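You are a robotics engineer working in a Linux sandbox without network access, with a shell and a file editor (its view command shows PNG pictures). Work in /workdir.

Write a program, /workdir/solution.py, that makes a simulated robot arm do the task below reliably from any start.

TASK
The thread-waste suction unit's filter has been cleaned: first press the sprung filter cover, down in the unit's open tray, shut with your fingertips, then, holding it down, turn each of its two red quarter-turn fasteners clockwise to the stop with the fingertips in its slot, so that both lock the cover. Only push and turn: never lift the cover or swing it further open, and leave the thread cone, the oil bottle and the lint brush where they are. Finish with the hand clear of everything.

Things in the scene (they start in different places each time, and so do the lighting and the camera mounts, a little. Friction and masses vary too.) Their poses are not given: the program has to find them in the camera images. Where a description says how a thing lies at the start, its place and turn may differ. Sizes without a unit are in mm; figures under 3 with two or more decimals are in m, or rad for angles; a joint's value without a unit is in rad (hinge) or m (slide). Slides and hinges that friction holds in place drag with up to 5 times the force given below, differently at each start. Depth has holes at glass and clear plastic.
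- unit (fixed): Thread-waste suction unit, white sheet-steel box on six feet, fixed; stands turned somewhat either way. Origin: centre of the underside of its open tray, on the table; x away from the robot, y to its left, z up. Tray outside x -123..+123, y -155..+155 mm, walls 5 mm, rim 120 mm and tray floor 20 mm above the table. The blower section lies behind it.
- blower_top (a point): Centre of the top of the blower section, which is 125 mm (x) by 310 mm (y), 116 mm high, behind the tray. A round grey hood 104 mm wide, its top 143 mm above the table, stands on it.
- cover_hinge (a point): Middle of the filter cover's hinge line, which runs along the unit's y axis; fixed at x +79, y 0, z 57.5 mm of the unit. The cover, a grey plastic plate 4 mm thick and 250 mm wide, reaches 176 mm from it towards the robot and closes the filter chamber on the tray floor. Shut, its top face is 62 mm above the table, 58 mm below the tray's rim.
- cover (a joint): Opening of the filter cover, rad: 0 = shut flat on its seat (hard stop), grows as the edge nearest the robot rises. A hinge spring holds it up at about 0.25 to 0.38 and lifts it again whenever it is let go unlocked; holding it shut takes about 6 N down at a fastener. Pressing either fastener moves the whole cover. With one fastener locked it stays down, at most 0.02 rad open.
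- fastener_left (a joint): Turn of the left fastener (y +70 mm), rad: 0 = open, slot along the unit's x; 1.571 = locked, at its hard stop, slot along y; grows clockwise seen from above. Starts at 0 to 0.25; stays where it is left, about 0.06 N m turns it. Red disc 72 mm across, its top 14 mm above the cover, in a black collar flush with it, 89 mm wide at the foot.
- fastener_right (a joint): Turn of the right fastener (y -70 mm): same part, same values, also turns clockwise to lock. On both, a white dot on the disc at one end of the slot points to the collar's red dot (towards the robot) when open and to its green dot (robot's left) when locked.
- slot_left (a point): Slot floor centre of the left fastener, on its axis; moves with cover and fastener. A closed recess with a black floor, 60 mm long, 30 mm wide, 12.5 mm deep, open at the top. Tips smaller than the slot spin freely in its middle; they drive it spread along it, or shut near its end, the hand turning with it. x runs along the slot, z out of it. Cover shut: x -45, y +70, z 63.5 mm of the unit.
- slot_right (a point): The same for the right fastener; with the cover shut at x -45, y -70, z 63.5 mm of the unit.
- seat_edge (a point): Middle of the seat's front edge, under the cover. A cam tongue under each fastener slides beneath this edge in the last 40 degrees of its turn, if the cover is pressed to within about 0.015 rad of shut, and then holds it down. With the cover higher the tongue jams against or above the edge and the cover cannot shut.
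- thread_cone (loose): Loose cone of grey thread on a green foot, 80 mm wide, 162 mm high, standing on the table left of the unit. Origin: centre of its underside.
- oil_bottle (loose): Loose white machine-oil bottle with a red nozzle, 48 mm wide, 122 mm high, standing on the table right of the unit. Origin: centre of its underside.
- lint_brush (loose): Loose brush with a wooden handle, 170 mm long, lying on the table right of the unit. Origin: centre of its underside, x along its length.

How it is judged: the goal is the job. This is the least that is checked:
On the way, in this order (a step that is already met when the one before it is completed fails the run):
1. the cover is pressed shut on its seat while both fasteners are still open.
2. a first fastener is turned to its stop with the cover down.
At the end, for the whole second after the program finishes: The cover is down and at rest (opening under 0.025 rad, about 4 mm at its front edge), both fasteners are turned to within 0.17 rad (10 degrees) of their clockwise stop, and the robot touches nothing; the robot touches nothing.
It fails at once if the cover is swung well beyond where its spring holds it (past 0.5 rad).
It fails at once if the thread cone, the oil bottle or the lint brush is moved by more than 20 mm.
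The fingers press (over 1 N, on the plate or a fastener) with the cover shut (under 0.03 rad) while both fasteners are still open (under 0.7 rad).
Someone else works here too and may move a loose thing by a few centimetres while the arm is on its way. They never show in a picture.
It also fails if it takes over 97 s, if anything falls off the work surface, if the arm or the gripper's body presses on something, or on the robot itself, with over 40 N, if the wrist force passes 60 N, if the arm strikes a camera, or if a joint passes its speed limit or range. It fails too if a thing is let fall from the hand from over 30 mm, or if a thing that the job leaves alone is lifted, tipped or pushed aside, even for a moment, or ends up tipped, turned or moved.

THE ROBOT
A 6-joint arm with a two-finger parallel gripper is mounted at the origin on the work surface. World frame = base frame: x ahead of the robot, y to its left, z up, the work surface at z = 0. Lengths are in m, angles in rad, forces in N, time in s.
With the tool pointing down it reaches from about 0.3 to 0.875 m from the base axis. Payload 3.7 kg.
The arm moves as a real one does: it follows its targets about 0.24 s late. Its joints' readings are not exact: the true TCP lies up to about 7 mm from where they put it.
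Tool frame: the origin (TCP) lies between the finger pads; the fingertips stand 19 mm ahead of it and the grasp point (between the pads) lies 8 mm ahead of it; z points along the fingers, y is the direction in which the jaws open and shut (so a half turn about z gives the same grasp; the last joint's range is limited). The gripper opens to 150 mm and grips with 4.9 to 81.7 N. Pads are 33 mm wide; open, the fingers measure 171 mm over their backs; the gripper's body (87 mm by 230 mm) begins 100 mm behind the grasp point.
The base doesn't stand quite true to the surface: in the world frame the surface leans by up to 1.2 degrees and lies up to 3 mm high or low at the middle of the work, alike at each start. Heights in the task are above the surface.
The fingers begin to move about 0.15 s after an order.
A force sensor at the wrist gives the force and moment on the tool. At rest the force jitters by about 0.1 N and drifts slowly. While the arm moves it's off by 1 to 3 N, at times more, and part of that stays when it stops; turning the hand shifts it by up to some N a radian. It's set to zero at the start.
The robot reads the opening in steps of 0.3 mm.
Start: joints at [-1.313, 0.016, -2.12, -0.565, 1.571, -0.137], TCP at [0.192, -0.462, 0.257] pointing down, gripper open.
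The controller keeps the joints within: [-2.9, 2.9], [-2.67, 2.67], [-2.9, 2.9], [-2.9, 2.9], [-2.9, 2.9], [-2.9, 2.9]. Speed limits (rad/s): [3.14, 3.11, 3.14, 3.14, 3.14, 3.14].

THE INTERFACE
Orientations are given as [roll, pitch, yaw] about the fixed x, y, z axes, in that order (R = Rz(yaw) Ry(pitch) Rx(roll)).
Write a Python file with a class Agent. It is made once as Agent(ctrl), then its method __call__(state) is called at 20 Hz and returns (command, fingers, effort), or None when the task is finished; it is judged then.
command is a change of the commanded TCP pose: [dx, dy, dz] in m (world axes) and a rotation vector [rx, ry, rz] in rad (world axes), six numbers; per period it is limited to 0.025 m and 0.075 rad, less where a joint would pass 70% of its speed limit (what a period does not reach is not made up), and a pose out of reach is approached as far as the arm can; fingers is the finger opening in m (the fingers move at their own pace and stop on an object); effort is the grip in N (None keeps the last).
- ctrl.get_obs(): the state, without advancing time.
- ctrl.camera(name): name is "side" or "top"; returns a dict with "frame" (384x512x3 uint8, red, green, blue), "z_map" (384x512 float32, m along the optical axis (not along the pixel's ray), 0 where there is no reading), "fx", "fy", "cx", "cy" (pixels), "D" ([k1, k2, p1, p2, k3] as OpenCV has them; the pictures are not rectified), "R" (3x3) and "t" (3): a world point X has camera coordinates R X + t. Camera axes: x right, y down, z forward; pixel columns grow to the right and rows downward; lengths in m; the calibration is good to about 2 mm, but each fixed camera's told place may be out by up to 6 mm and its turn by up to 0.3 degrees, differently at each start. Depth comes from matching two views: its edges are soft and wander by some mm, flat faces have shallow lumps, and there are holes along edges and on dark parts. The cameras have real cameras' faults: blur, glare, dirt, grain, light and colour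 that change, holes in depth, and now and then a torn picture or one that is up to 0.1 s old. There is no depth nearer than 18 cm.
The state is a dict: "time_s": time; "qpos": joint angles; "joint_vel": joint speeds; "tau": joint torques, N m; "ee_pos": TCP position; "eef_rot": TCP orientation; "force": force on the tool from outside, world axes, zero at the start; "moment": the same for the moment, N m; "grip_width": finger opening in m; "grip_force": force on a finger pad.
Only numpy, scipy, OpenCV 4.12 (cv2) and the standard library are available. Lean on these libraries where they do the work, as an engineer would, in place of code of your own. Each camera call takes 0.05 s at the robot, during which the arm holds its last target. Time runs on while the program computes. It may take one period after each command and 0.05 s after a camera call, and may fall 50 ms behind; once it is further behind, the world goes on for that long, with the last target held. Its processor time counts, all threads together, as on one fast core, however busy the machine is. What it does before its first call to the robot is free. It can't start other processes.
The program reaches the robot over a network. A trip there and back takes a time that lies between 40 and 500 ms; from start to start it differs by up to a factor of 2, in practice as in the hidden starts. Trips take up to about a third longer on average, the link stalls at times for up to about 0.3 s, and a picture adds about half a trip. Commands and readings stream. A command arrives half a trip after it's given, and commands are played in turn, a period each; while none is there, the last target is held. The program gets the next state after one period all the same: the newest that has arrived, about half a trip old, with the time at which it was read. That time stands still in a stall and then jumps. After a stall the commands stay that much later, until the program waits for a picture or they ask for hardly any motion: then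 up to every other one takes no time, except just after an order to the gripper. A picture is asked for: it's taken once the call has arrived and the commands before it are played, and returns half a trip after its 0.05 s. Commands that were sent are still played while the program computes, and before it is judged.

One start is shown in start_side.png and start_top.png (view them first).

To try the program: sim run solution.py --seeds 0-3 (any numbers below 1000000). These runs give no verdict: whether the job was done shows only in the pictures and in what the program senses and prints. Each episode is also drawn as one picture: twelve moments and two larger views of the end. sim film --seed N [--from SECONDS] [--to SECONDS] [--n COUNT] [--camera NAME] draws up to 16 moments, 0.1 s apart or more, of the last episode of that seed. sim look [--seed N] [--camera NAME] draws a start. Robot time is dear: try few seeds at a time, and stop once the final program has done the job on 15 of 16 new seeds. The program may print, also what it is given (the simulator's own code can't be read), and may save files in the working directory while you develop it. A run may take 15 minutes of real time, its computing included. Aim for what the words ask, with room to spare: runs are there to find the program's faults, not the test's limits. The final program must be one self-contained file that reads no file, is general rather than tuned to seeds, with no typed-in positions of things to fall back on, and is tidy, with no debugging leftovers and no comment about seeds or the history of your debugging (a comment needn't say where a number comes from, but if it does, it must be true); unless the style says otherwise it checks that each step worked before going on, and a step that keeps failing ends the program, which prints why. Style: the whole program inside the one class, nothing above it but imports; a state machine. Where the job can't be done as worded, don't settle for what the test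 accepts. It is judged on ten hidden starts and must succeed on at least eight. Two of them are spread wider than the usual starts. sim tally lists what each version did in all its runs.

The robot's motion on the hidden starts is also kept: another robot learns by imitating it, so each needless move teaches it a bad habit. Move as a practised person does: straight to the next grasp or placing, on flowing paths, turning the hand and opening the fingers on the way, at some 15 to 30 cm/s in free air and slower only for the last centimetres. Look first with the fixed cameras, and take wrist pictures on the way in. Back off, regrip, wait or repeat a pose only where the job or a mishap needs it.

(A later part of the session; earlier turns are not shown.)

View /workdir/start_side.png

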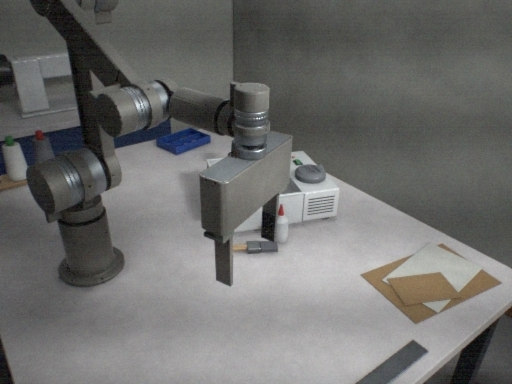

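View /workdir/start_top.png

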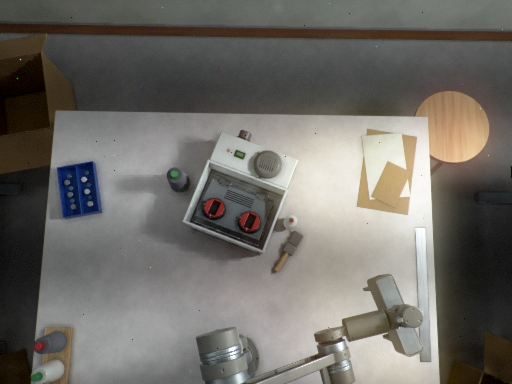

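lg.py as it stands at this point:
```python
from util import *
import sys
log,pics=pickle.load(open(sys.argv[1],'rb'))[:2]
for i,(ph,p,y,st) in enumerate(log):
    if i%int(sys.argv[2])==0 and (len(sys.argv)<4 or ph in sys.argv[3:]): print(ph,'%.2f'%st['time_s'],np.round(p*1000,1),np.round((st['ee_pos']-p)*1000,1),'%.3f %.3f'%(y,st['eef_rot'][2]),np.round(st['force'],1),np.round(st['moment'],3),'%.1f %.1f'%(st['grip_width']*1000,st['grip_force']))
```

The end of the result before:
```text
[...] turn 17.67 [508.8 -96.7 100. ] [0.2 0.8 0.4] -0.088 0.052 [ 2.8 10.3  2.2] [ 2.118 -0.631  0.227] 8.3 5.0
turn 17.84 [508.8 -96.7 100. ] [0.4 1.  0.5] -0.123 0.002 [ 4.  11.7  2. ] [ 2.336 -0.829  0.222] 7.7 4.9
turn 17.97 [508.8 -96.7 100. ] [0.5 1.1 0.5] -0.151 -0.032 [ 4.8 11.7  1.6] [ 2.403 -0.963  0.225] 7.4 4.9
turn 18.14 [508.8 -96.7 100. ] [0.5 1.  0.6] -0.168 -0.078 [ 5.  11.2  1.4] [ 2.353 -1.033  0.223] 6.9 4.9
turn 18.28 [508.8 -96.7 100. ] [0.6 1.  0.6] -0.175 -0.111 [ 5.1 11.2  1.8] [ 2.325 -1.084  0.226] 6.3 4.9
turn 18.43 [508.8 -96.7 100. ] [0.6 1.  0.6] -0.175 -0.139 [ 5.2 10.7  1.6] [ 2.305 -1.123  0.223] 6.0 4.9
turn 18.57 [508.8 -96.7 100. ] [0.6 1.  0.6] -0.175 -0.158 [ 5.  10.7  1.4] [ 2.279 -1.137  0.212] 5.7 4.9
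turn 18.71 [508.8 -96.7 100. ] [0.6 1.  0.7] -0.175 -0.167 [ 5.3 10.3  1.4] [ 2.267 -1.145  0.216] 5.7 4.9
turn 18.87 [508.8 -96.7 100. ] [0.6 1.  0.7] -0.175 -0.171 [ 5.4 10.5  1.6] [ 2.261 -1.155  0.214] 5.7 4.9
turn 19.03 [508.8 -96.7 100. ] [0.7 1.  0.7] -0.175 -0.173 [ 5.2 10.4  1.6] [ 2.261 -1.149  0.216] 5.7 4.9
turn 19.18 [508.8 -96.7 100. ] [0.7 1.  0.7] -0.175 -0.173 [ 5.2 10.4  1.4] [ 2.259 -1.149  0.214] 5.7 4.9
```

```bash
cd /workdir; python3 lg.py data/h_274416.pkl 1 up; sim film --seed 1 --from 19.5 --to 21.5 --n 8 --camera side
```

```text
up 19.32 [508.8 -96.7 100. ] [0.7 1.  0.7] -0.175 -0.173 [ 5.5 10.5  1.4] [ 2.263 -1.152  0.219] 5.7 4.9
up 19.39 [508.8 -96.7 100. ] [0.7 1.  0.7] -0.175 -0.173 [ 5.4 10.5  1.3] [ 2.26  -1.149  0.221] 5.7 4.9
up 19.44 [508.8 -96.7 100. ] [0.6 1.  0.7] -0.175 -0.173 [ 5.4 10.7  1.3] [ 2.263 -1.147  0.215] 5.7 4.9
up 19.49 [508.8 -96.7 100. ] [0.6 1.  0.7] -0.175 -0.173 [ 5.5 10.6  1.5] [ 2.265 -1.153  0.215] 5.7 4.9
up 19.54 [508.8 -96.7 100. ] [0.7 1.  0.7] -0.175 -0.173 [ 5.3 10.3  1.5] [ 2.265 -1.152  0.214] 5.7 4.9
up 19.58 [508.8 -96.7 100. ] [0.6 1.  0.6] -0.175 -0.173 [ 5.4 10.5  1.5] [ 2.259 -1.156  0.214] 5.7 4.9
up 19.62 [508.8 -96.7 100. ] [0.6 1.  0.7] -0.175 -0.173 [ 5.3 10.6  1.4] [ 2.26  -1.157  0.216] 5.7 4.9
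up 19.68 [508.8 -96.7 100. ] [0.7 1.  0.7] -0.175 -0.173 [ 5.2 10.5  1.3] [ 2.262 -1.147  0.215] 5.7 4.9
up 19.74 [508.8 -96.7 100. ] [0.7 1.  0.7] -0.175 -0.173 [ 5.2 10.4  1.5] [ 2.259 -1.147  0.215] 5.7 4.9
up 19.77 [508.8 -96.7 100. ] [0.6 0.9 0.7] -0.175 -0.173 [5.3 8.7 1.3] [ 1.897 -1.059  0.194] 5.4 4.1
up 19.84 [508.8 -96.7 100.1] [ 0.1 -0.5  0.5] -0.175 -0.174 [2.6 2.3 1. ] [ 0.36  -0.409  0.07 ] 1.5 0.9
up 19.89 [508.9 -96.7 100.5] [-0.1 -0.9  0. ] -0.175 -0.174 [1.1 2.3 1.9] [ 0.182 -0.103  0.048] 0.6 1.1
up 19.93 [508.9 -96.7 101.1] [-0.1 -1.  -0.6] -0.175 -0.175 [1.2 2.7 2.3] [ 0.361 -0.142  0.048] 0.6 1.3
up 19.98 [509.  -96.7 102. ] [-0.2 -1.  -1.4] -0.175 -0.175 [1.2 2.9 2.2] [ 0.399 -0.155  0.051] 0.6 1.4
up 20.04 [509.1 -96.6 103. ] [-0.3 -1.  -2.5] -0.175 -0.175 [1.2 2.9 2.4] [ 0.39  -0.167  0.051] 0.6 1.4
up 20.09 [509.3 -96.6 104.3] [-0.5 -1.1 -3.7] -0.175 -0.175 [1.5 3.  2.1] [ 0.398 -0.165  0.047] 0.6 1.4
up 20.14 [509.4 -96.6 105.7] [-0.6 -1.1 -5.1] -0.175 -0.175 [1.2 2.9 2.2] [ 0.398 -0.164  0.054] 0.6 1.4
up 20.19 [509.6 -96.5 107.3] [-0.8 -1.1 -6.7] -0.175 -0.175 [1.3 3.  2.1] [ 0.403 -0.17   0.052] 0.6 1.4
up 20.23 [509.8 -96.5 109. ] [-1.  -1.2 -8.5] -0.175 -0.175 [1.5 3.1 2.2] [ 0.401 -0.168  0.049] 0.6 1.4
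up 20.29 [510.  -96.4 110.9] [ -1.3  -1.2 -10.4] -0.175 -0.175 [2.7 2.4 1.3] [ 0.219 -0.478  0.067] 0.6 1.1
up 20.34 [510.2 -96.4 113. ] [ -1.7  -1.2 -12.2] -0.175 -0.175 [2.2 2.  0.3] [ 0.178 -0.351  0.05 ] 0.6 0.8
up 20.39 [510.5 -96.3 115.1] [ -2.   -1.2 -13.8] -0.175 -0.175 [2.3 1.7 0.3] [ 0.187 -0.354  0.053] 0.6 0.8
up 20.43 [510.7 -96.2 117.4] [ -2.2  -1.2 -15.3] -0.175 -0.175 [ 2.7  2.6 -0.6] [ 0.215 -0.391  0.051] 0.6 1.0
up 20.47 [511.  -96.2 119.7] [ -2.3  -1.3 -16.9] -0.175 -0.176 [ 2.8  2.2 -0.8] [ 0.281 -0.42   0.065] 0.6 1.2
up 20.54 [511.3 -96.1 122.1] [ -2.2  -1.3 -17.2] -0.175 -0.176 [ 3.2  3.5 -0.2] [ 0.478 -0.534  0.077] 0.6 1.6
up 20.57 [511.5 -96.  124.6] [ -2.3  -1.3 -18.7] -0.175 -0.176 [ 3.   3.  -0.9] [ 0.561 -0.579  0.082] 0.6 1.8
up 20.62 [511.8 -96.  127.2] [ -2.3  -1.3 -19.6] -0.175 -0.176 [ 2.9  2.7 -1.3] [ 0.631 -0.619  0.085] 0.6 1.9
up 20.68 [512.1 -95.9 129.8] [ -2.4  -1.3 -20.4] -0.175 -0.176 [ 3.   3.7 -1. ] [ 0.638 -0.587  0.091] 0.6 1.8
up 20.73 [512.4 -95.8 132.4] [ -2.4  -1.2 -20.9] -0.175 -0.175 [ 3.   3.6 -1.2] [ 0.642 -0.544  0.089] 0.6 1.6
up 20.78 [512.7 -95.7 135. ] [ -2.5  -1.1 -21.6] -0.175 -0.175 [ 2.8  3.6 -1.3] [ 0.673 -0.52   0.087] 0.6 1.6
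up 20.83 [513.  -95.7 137.6] [ -2.6  -1.  -22.3] -0.175 -0.175 [ 2.9  3.6 -1.6] [ 0.746 -0.533  0.098] 0.6 1.6
up 20.88 [513.3 -95.6 140.2] [ -2.6  -0.9 -22.8] -0.175 -0.175 [ 2.4  3.6 -2.5] [ 0.874 -0.592  0.101] 0.6 1.8
up 20.93 [513.5 -95.5 142.8] [ -2.7  -0.8 -23.1] -0.175 -0.175 [ 3.6  4.8 -3.1] [ 1.054 -0.69   0.122] 0.6 2.2
up 20.98 [513.8 -95.4 145.4] [ -2.6  -0.7 -23.4] -0.175 -0.175 [ 3.9  5.6 -3.5] [ 1.16  -0.732  0.124] 0.6 2.4
up 21.03 [514.1 -95.4 147.9] [ -2.6  -0.6 -23.5] -0.175 -0.174 [ 4.1  6.2 -3.8] [ 1.253 -0.761  0.13 ] 0.6 2.5
up 21.08 [514.4 -95.3 150.3] [ -2.7  -0.4 -23.5] -0.175 -0.174 [ 3.7  5.8 -4.5] [ 1.337 -0.816  0.139] 0.6 2.8
up 21.12 [514.6 -95.2 152.6] [ -2.6  -0.3 -24.2] -0.175 -0.174 [ 7.8  6.8 -6.6] [ 1.304 -1.749  0.152] 0.6 4.6
up 21.18 [514.9 -95.2 154.9] [ -1.6   0.  -22.5] -0.175 -0.174 [ 15.4   6.5 -12.4] [ 1.306 -3.75   0.138] 0.6 9.1
up 21.24 [515.1 -95.1 157. ] [ -0.3   0.4 -21. ] -0.175 -0.174 [ 23.7   5.9 -16.5] [ 1.324 -5.747  0.119] 0.6 12.3
up 21.27 [515.3 -95.1 159.1] [  0.4   0.5 -20.9] -0.175 -0.174 [ 29.5   6.8 -19.9] [ 1.305 -7.082  0.116] 0.6 14.4
picture: /workdir/pics/part_0_1.png
```

View /workdir/pics/part_0_1.png

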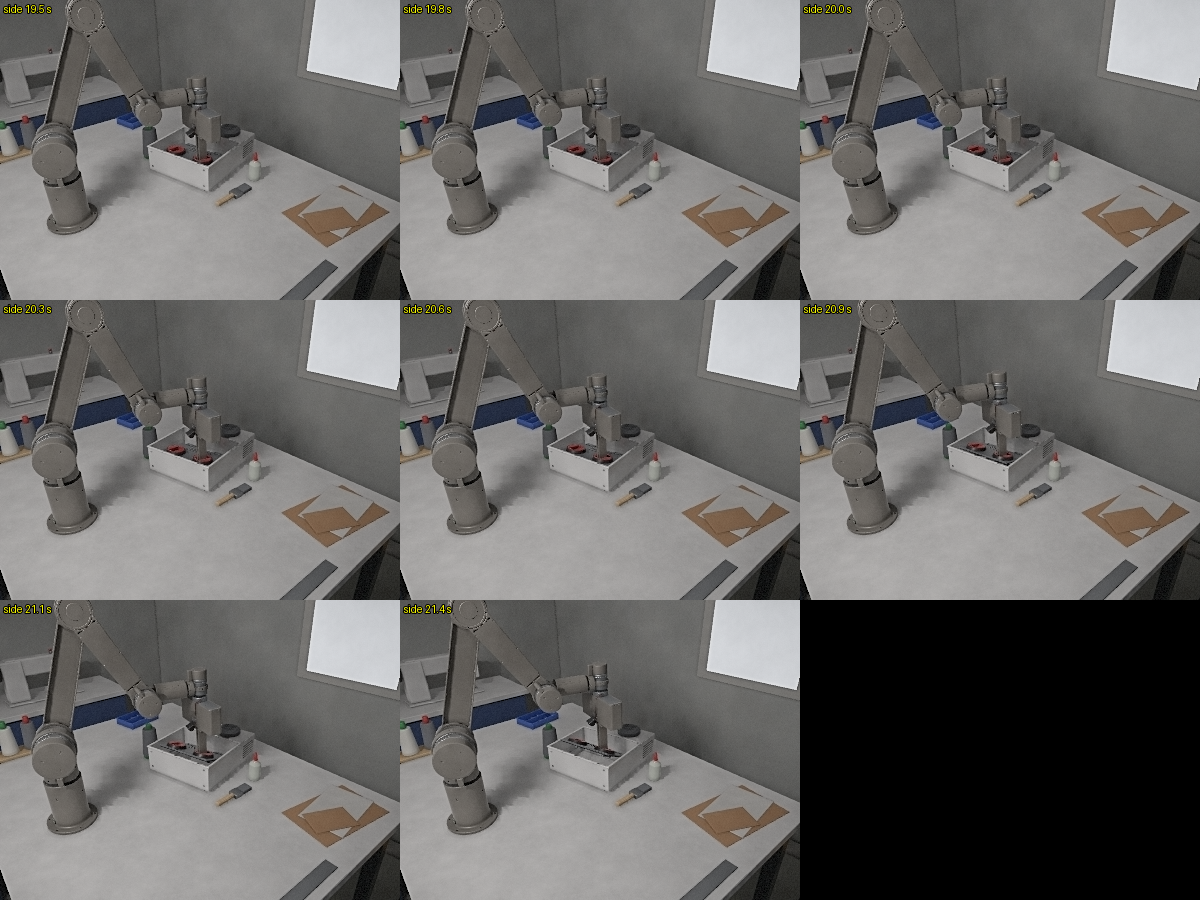

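```bash
cd /workdir; cp data/h_274416.pkl data/h1.pkl; cat > solution.py <<'E'
import itertools

import cv2
import numpy as np
from scipy.interpolate import BPoly
from scipy.ndimage import map_coordinates
from scipy.optimize import least_squares
from scipy.spatial.transform import Rotation
from scipy.special import expit, softmax


class Agent:
    """Presses the filter cover shut and locks its two quarter-turn fasteners.

    A state machine. Each state is a generator that yields once per control period and
    returns the next state:

        look > approach > align > enter > gauge > press > turn > release    (right fastener)
             > cross > dip > press > turn > release                         (left fastener)
             > retreat > inspect

    sidestep, turn_back and withdraw are reached only after a mishap.

    The tips go into a slot shut, with the pads' width along it, and are then spread against
    its walls. As they give way at the set grip force, they also limit the torque at the stop.
    """

    PERIOD = 0.05
    TRIES = 3
    UP = np.array([0.0, 0.0, 1.0])
    SIDES = ("right", "left")

    # The unit (m, rad).
    HINGE_Z = 0.0575
    LEVER = 0.124               # hinge line to a fastener's axis
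    PLATE_Z = 0.062             # this and the next two: with the cover shut
    FLOOR_Z = 0.0635
    DISC_Z = 0.076
    SPACING = 0.140
    DISC_RADIUS = 0.036
    SLOT_HALF = (0.030, 0.015)
    SPRUNG = 0.31               # usual opening of the unlocked cover
    STOP = np.pi / 2

    # The hand (m); heights are above the TCP.
    TIP = 0.019
    BODY_HALF = (0.026, 0.1145)
    BODY_BOTTOM, BODY_TOP = 0.106, 0.206
    CAP_RADIUS, CAP_TOP = 0.029, 0.318
    SENSOR_ARM = 0.25           # force sensor to the fingertips
    FILLED = 0.009              # opening at which the tips fill a slot's width
    SPREAD = 0.013

    # Motion (m/s, rad/s) and forces (N, N m).
    TRAVEL, NEAR, CREEP = 0.28, 0.05, 0.0022
    TURN_RATE = 0.8
    OVERTURN = 0.09
    GAUGE_GRIP, TURN_GRIP = 5.0, 16.0
    SEAT_FORCE = 10.0
    STOP_TORQUE = 0.42
    OVERLOAD = 50.0

    def __init__(self, ctrl):
        self.ctrl = ctrl
        self.obs = ctrl.get_obs()
        self.pos = np.array(self.obs["ee_pos"])
        self.yaw = self.obs["eef_rot"][2]
        self.sent = self.pos.copy(), Rotation.from_euler("xyz", self.obs["eef_rot"])
        self.fingers, self.effort = self.obs["grip_width"], self.TURN_GRIP
        self.sag = np.zeros(3)          # reading minus target of the free arm at rest
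        self.tare = np.zeros(6)
        self.table = None               # z = table . (x, y, 1) as the top camera sees it
        self.unit_yaw = None
        self.opening = None             # of the cover
        self.axes = {}                  # side: slot floor centre, cover shut, as seen
        self.angles = {}                # side: turn of the fastener, as seen
        self.offset = np.zeros(3)       # TCP reading with the tips on a point, minus the point as seen
        self.todo = list(self.SIDES)
        self.open_yaw = None            # hand yaw that matches a fully open slot
        self.latched = False
        self.setbacks = {}
        self.state = self.look
        self.steps = self.state()

    def __call__(self, state):
        self.obs = state
        if self.state != self.withdraw and np.linalg.norm(self.wrench()[:3]) > self.OVERLOAD:
            print("Giving up: too much force on the hand in state", self.state.__name__)
            self.pos = state["ee_pos"] - self.sag
            self.switch(self.withdraw)
        while self.state is not None:
            try:
                next(self.steps)
                return self.command(), self.fingers, self.effort
            except StopIteration as end:
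                self.switch(end.value)
        return None

    def switch(self, state):
        self.state = state
        self.steps = state() if state else None

    def retry(self, why, again, otherwise):
        """The state that follows a setback: `again`, or `otherwise` if it keeps coming back."""
        self.setbacks[why] = self.setbacks.get(why, 0) + 1
        hopeless = self.setbacks[why] > self.TRIES
        print("Giving up:" if hopeless else "Trying again:", why)
        return otherwise if hopeless else again

    # ---------------------------------------------------------------- states

    def look(self):
        """Find the fasteners, and the hand as a first measure of the camera's error."""
        cam = self.ctrl.camera("top")
        if not self.find_unit(cam):
            yield from self.wait(0.2)
            return self.retry("the two fasteners are not to be seen", self.look, None)
        self.offset = -self.find_hand(cam, np.zeros(3), 0.008)
        # The camera's height is less sure than the table's, which is near zero straight ahead.
        self.offset[2] = self.TIP - self.table @ [self.axes["right"][0], 0.0, 1.0]
        return self.approach

    def approach(self):
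        """Swing over the first slot, shutting the fingers and turning the hand on the way."""
        goal = self.slot(self.opening) + 0.04 * self.UP
        last_joint = np.arctan2(goal[1], goal[0]) - self.unit_yaw + self.STOP
        self.open_yaw = self.unit_yaw + (np.pi if last_joint > 2.45 else 0.0)
        self.fingers = 0.0
        yield from self.move([np.r_[goal[:2], self.pos[2]], goal], self.TRAVEL, self.slot_yaw())
        return self.align

    def align(self):
        """See the hand right over the slot, where the errors of camera and arm matter."""
        yield from self.settle(0.004)
        cam = self.ctrl.camera("top")
        self.offset[:2] = -self.find_hand(cam, -self.offset, 0.003)[:2]
        self.sag[:2] = (self.obs["ee_pos"] - self.pos)[:2]
        self.tare += self.wrench()
        return self.enter

    def enter(self):
        """Go into the slot and push the cover down so far as is safe even on the disc's top."""
        path = [self.slot(self.opening), self.slot(0.16)]
        yield from self.move(path, self.NEAR)
        return self.gauge

    def gauge(self):
        """Spread the tips gently: the opening tells how far off the slot's middle they are."""
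        yield from self.settle(0.003)
        before = self.side_force()
        self.fingers, self.effort = self.SPREAD, self.GAUGE_GRIP
        yield from self.wait_for_fingers()
        across = self.across()
        towards = across * np.sign((self.side_force() - before) @ across)
        if not self.in_slot():
            self.offset += 0.006 * towards
            why = f"the tips missed the {self.todo[0]} slot"
            return self.retry(why, self.sidestep, self.withdraw)
        middle = self.obs["ee_pos"] + towards * (self.FILLED - self.obs["grip_width"]) / 2
        self.offset += across * ((middle - self.sag - self.pos) @ across)
        self.fingers = self.FILLED / 3
        return self.press

    def sidestep(self):
        """Move tips that stand on the disc over to the corrected place of the slot."""
        self.fingers = 0.0
        if self.latched:
            yield from self.move([self.obs["ee_pos"] + 0.01 * self.UP, self.over_slot()], self.NEAR)
            return self.dip
        yield from self.move([self.slot(0.16)], self.NEAR / 3)
        yield from self.wait(0.6)
        return self.gauge

    def press(self):
        """Press the cover on to its seat. The arm is stiff, so the last millimetres are slow."""
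        doubt = 0.002 if self.latched else 0.006
        start = self.slot()
        start[2] = min(start[2] + doubt, self.pos[2])
        yield from self.move([start], self.NEAR / 2)
        if not (yield from self.creep(self.slot()[2] - doubt - 0.007)):
            print("Giving up: the cover's seat was not felt")
            return self.withdraw
        self.offset[2] += self.obs["ee_pos"][2] - self.slot()[2]
        return self.turn

    def turn(self):
        """Spread the tips and turn clockwise until the stop squeezes them, holding the cover down."""
        self.fingers, self.effort = self.SPREAD, self.TURN_GRIP
        yield from self.wait(0.2)
        stop_yaw = self.open_yaw - self.STOP
        rows, felt = [], []
        for _ in itertools.chain(self.twist(stop_yaw - self.OVERTURN), self.wait(1.5)):
            self.comply()
            yield
            to_go = self.wrap(self.obs["eef_rot"][2] - stop_yaw)
            squeeze = self.FILLED - self.obs["grip_width"]
            blocked = self.wrench()[5] > self.STOP_TORQUE
            if blocked and to_go < -self.OVERTURN / 2:
                self.learn_axis(rows, felt)
                return self.release
            if blocked and to_go > 0.15 and squeeze > 0.005:
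                break
            if abs(squeeze) < 0.001:
                rows.append(self.across())
                felt.append((self.obs["ee_pos"] - self.slot()) @ self.across())
        why = f"the {self.todo[0]} fastener did not reach its stop"
        return self.retry(why, self.turn_back, self.withdraw)

    def turn_back(self):
        """Free a jammed tongue so that the cover can be pressed anew."""
        yield from self.unwind()
        return self.press

    def release(self):
        """Let go of the slot's walls, so that the tips come out without pulling on the cover."""
        self.latched = True
        self.todo.pop(0)
        self.fingers = 0.0
        yield from self.wait(0.2)
        return self.cross if self.todo else self.retreat

    def cross(self):
        """Hop over to the next slot, turning the hand back on the way."""
        goal = self.over_slot()
        top = self.pos[2] + 0.055
        path = [np.r_[self.pos[:2], top], np.r_[goal[:2], top], goal]
        yield from self.move(path, self.TRAVEL, self.slot_yaw())
        return self.dip

    def dip(self):
        """Feel past the slot's rim: the latched cover would not give way to tips that miss."""
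        rim = self.slot() + (self.DISC_Z - self.FLOOR_Z) * self.UP
        yield from self.move([rim + 0.001 * self.UP], self.NEAR / 3)
        yield from self.creep(rim[2] - 0.003)
        if self.wrench()[2] > self.SEAT_FORCE / 2:
            return self.gauge
        return self.press

    def retreat(self):
        """Rise out of the tray and swing aside, out of the top camera's view of the cover."""
        above = np.r_[self.pos[:2], 0.26]
        aside = Rotation.from_euler("z", 0.3).apply(above)
        yield from self.move([above, above, aside], self.TRAVEL)
        return self.inspect

    def inspect(self):
        """See that the cover is down and both slots lie across the unit."""
        yield from self.settle(0.02)
        if not self.find_unit(self.ctrl.camera("top")):
            return self.retry("the result is not to be seen", self.inspect, None)
        if self.opening > self.SPRUNG / 2:
            print("Giving up: the cover has sprung open although the fasteners were turned")
            return None
        self.todo = [side for side in self.SIDES if self.angles[side] < self.STOP - 0.1]
        if self.todo:
            return self.retry("a fastener stands short of its stop", self.cross, None)
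        print("Done: cover down, fasteners at {right:.2f} and {left:.2f} rad".format(**self.angles))
        return None

    def withdraw(self):
        """Leave the tray after giving up. An unlatched cover is let up slowly along its arc."""
        if not self.latched and self.fingers == self.SPREAD and self.in_slot():
            yield from self.unwind()
        self.fingers = 0.0
        yield from self.wait(0.5)
        for _ in self.wait(12.0):
            if self.pos[2] > 0.19:
                break
            self.pos += 5e-5 * np.clip(self.side_force(), -5.0, 5.0)
            if self.wrench()[2] > -2.0 or self.obs["grip_force"] < 0.5:
                self.pos += 0.001 * self.UP
            yield
        return None

    # ---------------------------------------------------------------- geometry and touch

    @staticmethod
    def wrap(angle):
        return (angle + np.pi) % (2 * np.pi) - np.pi

    def swing(self, height, opening):
        """How far a point on a fastener's axis, at `height` when shut, moves as the cover opens."""
        arm = np.array([-self.LEVER, 0.0, height - self.HINGE_Z])
        moved = Rotation.from_euler("y", opening).apply(arm) - arm
        return Rotation.from_euler("z", self.unit_yaw).apply(moved)

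    def slot(self, opening=0.0):
        """TCP reading with the tips on the floor of the slot in hand."""
        return self.axes[self.todo[0]] + self.swing(self.FLOOR_Z, opening) + self.offset

    def over_slot(self):
        return self.slot() + (self.DISC_Z - self.FLOOR_Z + 0.007) * self.UP

    def slot_yaw(self):
        return self.open_yaw - self.angles[self.todo[0]]

    def across(self):
        """The direction in which the jaws open."""
        yaw = self.obs["eef_rot"][2]
        return np.array([-np.sin(yaw), np.cos(yaw), 0.0])

    def wrench(self):
        return np.r_[self.obs["force"], self.obs["moment"]] - self.tare

    def side_force(self):
        """Level force on the tips, from the moment, which drifts less than the force reading."""
        return np.cross(self.UP, self.wrench()[3:]) / self.SENSOR_ARM

    def in_slot(self):
        """Whether walls stop the spread tips."""
        return self.obs["grip_width"] < (self.FILLED + self.SPREAD) / 2

    def learn_axis(self, directions, distances):
        """Correct the offset by where the slot's middle was felt during a turn."""
        rows = np.vstack([*directions, np.eye(3)])
        self.offset += np.linalg.lstsq(rows, np.r_[distances, np.zeros(3)], rcond=None)[0]

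    # ---------------------------------------------------------------- motion

    def command(self):
        rot = Rotation.from_euler("xyz", [np.pi, 0.0, self.yaw])
        change = np.r_[self.pos - self.sent[0], (rot * self.sent[1].inv()).as_rotvec()]
        self.sent = self.pos.copy(), rot
        return change

    def wait(self, seconds):
        yield from range(round(seconds / self.PERIOD))

    def settle(self, tolerance):
        for _ in self.wait(1.5):
            if np.linalg.norm(self.obs["ee_pos"] - self.sag - self.pos) < tolerance:
                return
            yield

    def wait_for_fingers(self):
        """Wait until the fingers have opened and come to rest."""
        widths = {}
        shut = self.obs["grip_width"]
        for _ in self.wait(1.5):
            yield
            widths[self.obs["time_s"]] = self.obs["grip_width"]
            last = list(widths.values())[-3:]
            if len(last) == 3 and last[-1] > shut + 0.0005 and np.ptp(last) < 0.0004:
                return

    def profile(self, length, speed, ramp):
        """Share of a move done after each period: speed up for `ramp` s, cruise, slow down."""
        cruise = np.ones(max(1, int(np.ceil(length / speed / self.PERIOD))))
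        pace = np.convolve(cruise, np.hanning(round(ramp / self.PERIOD) + 2)[1:-1])
        return np.cumsum(pace) / pace.sum()

    def move(self, points, speed, yaw=None):
        """Follow the Bezier curve with these control points; the hand turns with the level travel."""
        control = np.vstack([self.pos, np.array(points) - self.sag])
        path = BPoly(control[:, None], [0, 1])(np.linspace(0, 1, 200))
        steps = np.diff(path, axis=0, prepend=path[:1])
        level = np.linalg.norm(steps[:, :2], axis=1)
        turns = np.zeros_like(level) if yaw is None else (yaw - self.yaw) * level / level.sum()
        poses = np.c_[path, self.yaw + np.cumsum(turns)]
        run = np.cumsum(np.maximum(np.linalg.norm(steps, axis=1), np.abs(turns) * speed / 1.4))
        for share in self.profile(run[-1], speed, 0.6 if speed > self.NEAR else 0.25):
            pose = np.array([np.interp(share * run[-1], run, column) for column in poses.T])
            self.pos, self.yaw = pose[:3], pose[3]
            yield

    def twist(self, yaw):
        start = self.yaw
        for share in self.profile(abs(yaw - start), self.TURN_RATE, 0.5):
            self.yaw = start + share * (yaw - start)
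            yield

    def unwind(self):
        """Turn the fastener in hand back to where it was found, and let go of it."""
        for _ in itertools.chain(self.twist(self.slot_yaw()), self.wait(0.5)):
            self.comply()
            yield
        self.fingers = 0.0
        yield from self.wait(0.6)

    def creep(self, lowest):
        """Sink until something hard is felt (True) or the target is down at `lowest` (False)."""
        read_at = None
        while self.wrench()[2] < self.SEAT_FORCE:
            if self.pos[2] < lowest:
                return False
            if self.obs["time_s"] != read_at:       # hold still while the link stalls
                self.pos[2] -= self.CREEP * self.PERIOD
            read_at = self.obs["time_s"]
            yield
        self.pos[2] = self.obs["ee_pos"][2] - 0.0008    # take back most of the target's lead
        return True

    def comply(self):
        """Let the slot lead the hand sideways, and keep the cover lightly on its seat."""
        led = self.obs["ee_pos"] - self.sag + 1e-4 * self.side_force()
        self.pos[:2] += np.clip(0.12 * (led - self.pos)[:2], -0.0005, 0.0005)
        load = self.wrench()[2]
        self.pos[2] += 1.2e-6 * (load - self.SEAT_FORCE - 2.0)

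    # ---------------------------------------------------------------- vision

    @staticmethod
    def intrinsics(cam):
        return np.array([[cam["fx"], 0, cam["cx"]], [0, cam["fy"], cam["cy"]], [0, 0, 1]])

    @staticmethod
    def eye(cam):
        return -cam["R"].T @ cam["t"]

    def project(self, cam, points):
        turn = cv2.Rodrigues(cam["R"])[0]
        points = np.reshape(points, (-1, 3))
        return cv2.projectPoints(points, turn, cam["t"], self.intrinsics(cam), cam["D"])[0][:, 0]

    def rays(self, cam, pixels):
        """World directions of pixels, scaled to unit depth."""
        pixels = np.asarray(pixels, float).reshape(-1, 1, 2)
        flat = cv2.undistortPoints(pixels, self.intrinsics(cam), cam["D"])[:, 0]
        return np.c_[flat, np.ones(len(flat))] @ cam["R"]

    def on_plane(self, cam, pixels, point, normal):
        rays, eye = self.rays(cam, pixels), self.eye(cam)
        return eye + rays * ((point - eye) @ normal / (rays @ normal))[:, None]

    def find_unit(self, cam):
        """Measure the table, the cover's opening and both fasteners; False if the fit is poor."""
        rows, cols = 2 * np.array(np.nonzero(cam["z_map"][::2, ::2]))
        cloud = self.eye(cam) + self.rays(cam, np.c_[cols, rows]) * cam["z_map"][rows, cols, None]
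        self.table = self.fit_table(cloud)
        for pair in self.red_pairs(cam):
            self.unit_yaw = self.pair_yaw(pair)
            self.opening = self.fit_opening(cloud, np.mean(pair, axis=0))
            lift = self.swing(self.DISC_Z, self.opening)
            centres, headings, fits = zip(*(self.fit_disc(cam, spot, lift[2]) for spot in pair))
            spacing = np.linalg.norm(centres[0] - centres[1])
            if min(fits) < 0.8 or abs(spacing - self.SPACING) > 0.004:
                continue
            self.unit_yaw = self.pair_yaw(centres)
            for side, centre, heading in zip(self.SIDES, centres, headings):
                self.axes[side] = centre - lift - (self.DISC_Z - self.FLOOR_Z) * self.UP
                self.angles[side] = (self.unit_yaw - heading + np.pi / 4) % np.pi - np.pi / 4
            return True
        return False

    @staticmethod
    def pair_yaw(pair):
        right, left = pair
        return np.arctan2(right[0] - left[0], left[1] - right[1])

    @staticmethod
    def fit_table(cloud):
        points = cloud[(cloud[:, 0] > 0) & (np.hypot(cloud[:, 0], cloud[:, 1]) < 0.875)]
        rows = np.c_[points[:, :2], np.ones(len(points))]
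        plane = np.zeros(3)
        for band in (0.04, 0.02, 0.015):
            near = np.abs(points[:, 2] - rows @ plane) < band
            plane = np.linalg.lstsq(rows[near], points[near, 2], rcond=None)[0]
        return plane

    def red_pairs(self, cam):
        """Pairs (right, left) of red patches with about the fasteners' size and spacing."""
        image = cv2.GaussianBlur(cam["frame"].astype(np.float32), (0, 0), 0.7)
        redness = (image[..., 0] - image[..., 1:].max(axis=2)) / (image[..., 0] + 15)
        kernel = cv2.getStructuringElement(cv2.MORPH_ELLIPSE, (11, 11))
        for threshold in (0.33, 0.2, 0.45):
            mask = cv2.morphologyEx(np.uint8(redness > threshold), cv2.MORPH_CLOSE, kernel)
            spots = []
            for contour in cv2.findContours(mask, cv2.RETR_EXTERNAL, cv2.CHAIN_APPROX_NONE)[0]:
                outline = self.on_plane(cam, contour, self.DISC_Z * self.UP, self.UP)
                centre, radius = cv2.minEnclosingCircle(np.float32(outline[:, :2]))
                if abs(radius - self.DISC_RADIUS) < 0.012:
                    spots.append(np.r_[centre, self.DISC_Z])
            for pair in itertools.combinations(sorted(spots, key=lambda spot: spot[1]), 2):
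                if abs(np.linalg.norm(pair[0] - pair[1]) - self.SPACING) < 0.02:
                    yield pair

    def fit_opening(self, cloud, middle):
        """The cover's opening, from its height about the fasteners; good to a few 0.01 rad."""
        x, y, _ = Rotation.from_euler("z", -self.unit_yaw).apply(cloud - middle).T
        height = cloud[:, 2] - cloud[:, :2] @ self.table[:2] - self.table[2]
        on_disc = np.hypot(x, np.abs(y) - self.SPACING / 2) < self.DISC_RADIUS
        rise = height - np.where(on_disc, self.DISC_Z, self.PLATE_Z)
        on_cover = (x > -0.035) & (x < 0.06) & (np.abs(y) < 0.11)
        if on_cover.sum() < 20:
            return 0.0 if self.latched else self.SPRUNG
        opening = np.median(np.arctan2(rise, self.LEVER - x)[on_cover])
        return opening if opening > self.SPRUNG / 2 else 0.0

    def fit_disc(self, cam, spot, rise):
        """Fit a slotted red disc near `spot`: its centre, its slot's heading, the share explained."""
        pixel = self.project(cam, spot)
        height = self.table @ [*spot[:2], 1.0] + self.DISC_Z + rise
        origin = self.on_plane(cam, pixel, height * self.UP, self.UP)[0]
        frame = Rotation.from_euler("ZY", [self.unit_yaw, self.opening]).as_matrix()
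        pixels = np.rint(pixel).astype(int) + np.mgrid[-15:16, -15:16].reshape(2, -1).T
        pixels = np.clip(pixels, 0, np.array(cam["frame"].shape[1::-1]) - 1)
        red = cam["frame"][pixels[:, 1], pixels[:, 0]] @ np.array([1.0, -0.5, -0.5])
        local = (self.on_plane(cam, pixels, origin, frame[:, 2]) - origin) @ frame[:, :2]

        def misfit(guess):
            x, y = (local - guess[:2]).T
            angle, blur = guess[2:]
            along = np.abs(x * np.cos(angle) + y * np.sin(angle))
            across = np.abs(y * np.cos(angle) - x * np.sin(angle))
            slot = expit((self.SLOT_HALF[0] - along) / blur) * expit((self.SLOT_HALF[1] - across) / blur)
            disc = expit((self.DISC_RADIUS - np.hypot(x, y)) / blur) * (1 - slot)
            shades = np.c_[disc, disc * x, disc * y, np.ones_like(x)]
            return shades @ np.linalg.lstsq(shades, red, rcond=None)[0] - red

        guesses = [np.array([0, 0, angle, 0.0025]) for angle in np.arange(0, np.pi, 0.3)]
        guess = min(guesses, key=lambda g: misfit(g).var())
        fit = least_squares(misfit, guess, x_scale=[0.001, 0.001, 0.05, 0.001], max_nfev=20)
        along = frame[:, :2] @ [np.cos(fit.x[2]), np.sin(fit.x[2])]
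        explained = 1 - fit.fun.var() / red.var()
        return origin + frame[:, :2] @ fit.x[:2], np.arctan2(along[1], along[0]), explained

    def hand_outline(self, cam):
        """Points and tangents on the outline of the gripper's body and the wrist's cap."""
        turn = Rotation.from_euler("z", self.obs["eef_rot"][2])
        eye = turn.inv().apply(self.eye(cam) - self.obs["ee_pos"])
        half_x, half_y = self.BODY_HALF
        outline = []
        for sign in (-1, 1):
            z = self.BODY_BOTTOM if sign * eye[0] > half_x else self.BODY_TOP
            for y in np.outer([-1, 1], np.linspace(0.055, 0.1, 10)).ravel():
                outline.append([sign * half_x, y, z, 0, 1, 0])
            z = self.BODY_BOTTOM if sign * eye[1] > half_y else self.BODY_TOP
            for x in np.linspace(-0.016, 0.016, 14):
                outline.append([x, sign * half_y, z, 1, 0, 0])
        for angle in np.arctan2(-eye[1], -eye[0]) + np.linspace(-1.8, 1.8, 36):
            cos, sin = np.cos(angle), np.sin(angle)
            outline.append([self.CAP_RADIUS * cos, self.CAP_RADIUS * sin, self.CAP_TOP, -sin, cos, 0])
        outline = np.array(outline)
        return turn.apply(outline[:, :3]) + self.obs["ee_pos"], turn.apply(outline[:, 3:])

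    def find_hand(self, cam, expected, doubt):
        """The level shift from where the joints put the hand to where the camera sees it."""
        self.obs = self.ctrl.get_obs()
        points, tangents = self.hand_outline(cam)
        pixels = self.project(cam, points)
        along = self.project(cam, points + 0.001 * tangents) - pixels
        along /= np.linalg.norm(along, axis=1, keepdims=True)
        per_mm = np.array([self.project(cam, points + 0.001 * axis) - pixels for axis in np.eye(3)[:2]])
        grid = np.mgrid[-2.5:2.5:41j, -2.5:2.5:41j].reshape(2, -1).T
        shifts = expected[:2] + doubt * grid
        cols, rows = (pixels + np.tensordot(1000 * shifts, per_mm, 1)).transpose(2, 0, 1)

        image = cv2.GaussianBlur(np.log(cam["frame"].astype(np.float32) + 10), (0, 0), 0.5)
        dx, dy = cv2.Scharr(image, -1, 1, 0) / 32, cv2.Scharr(image, -1, 0, 1) / 32
        xx, xy, yy = (map_coordinates(product.sum(axis=2), [rows, cols], order=1)
                      for product in (dx * dx, dx * dy, dy * dy))
        crossing = xx * along[:, 1] ** 2 - 2 * xy * along.prod(axis=1) + yy * along[:, 0] ** 2
        strength = np.sqrt(xx + yy) + 1e-6
        match = (crossing / strength / (strength + 0.1)).mean(axis=1)
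        return np.r_[softmax(100 * match - (grid ** 2).sum(axis=1) / 2) @ shifts, 0.0]
E
cat > wrap.txt <<'E'

import pickle
Base=Agent
class Tap:
    def __init__(s,c,pics): s.c=c; s.pics=pics
    def get_obs(s): return s.c.get_obs()
    def camera(s,n):
        a=s.c.camera(n); s.pics.append((n,s.c.get_obs(),a,None)); return a
class Agent(Base):
    def __init__(s,c):
        s.log=[];s.pics=[];s.ev=[]; Base.__init__(s,Tap(c,s.pics))
    def switch(s,st):
        s.ev.append((st.__name__ if st else 'end',s.obs['time_s'],s.offset.copy(),dict(s.axes),dict(s.angles),s.unit_yaw,s.opening,s.table,s.sag.copy(),s.obs))
        if st and st.__name__=='enter': s.offset+=INJECT(s)
        if st and st.__name__=='cross': s.offset+=INJECT2(s)
        Base.switch(s,st)
    def __call__(s,st):
        s.log.append((s.state.__name__,s.pos.copy(),s.yaw,st)); r=Base.__call__(s,st)
        if r is None or np.linalg.norm(st['force'])>42:
            n='data/r_%d.pkl'%int(abs(s.pics[0][2]['t'][0])*1e7); pickle.dump((s.log,s.pics,s.ev),open(n,'wb'))
            print(n,'yaw %.2f open %.2f'%s.ev[0][5:7],' '.join('%s@%.1f'%e[:2] for e in s.ev))
            if r is None: print(*[(e[0],np.round(e[2]*1000,1).tolist()) for e in s.ev if e[0] in('approach','enter','press','release')])
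        return r
INJECT=INJECT2=lambda s:0
E
cat solution.py wrap.txt > dev.py; sim run dev.py --seeds 0; python3 lg.py data/r_499267.pkl 2 gauge press turn release dip
```

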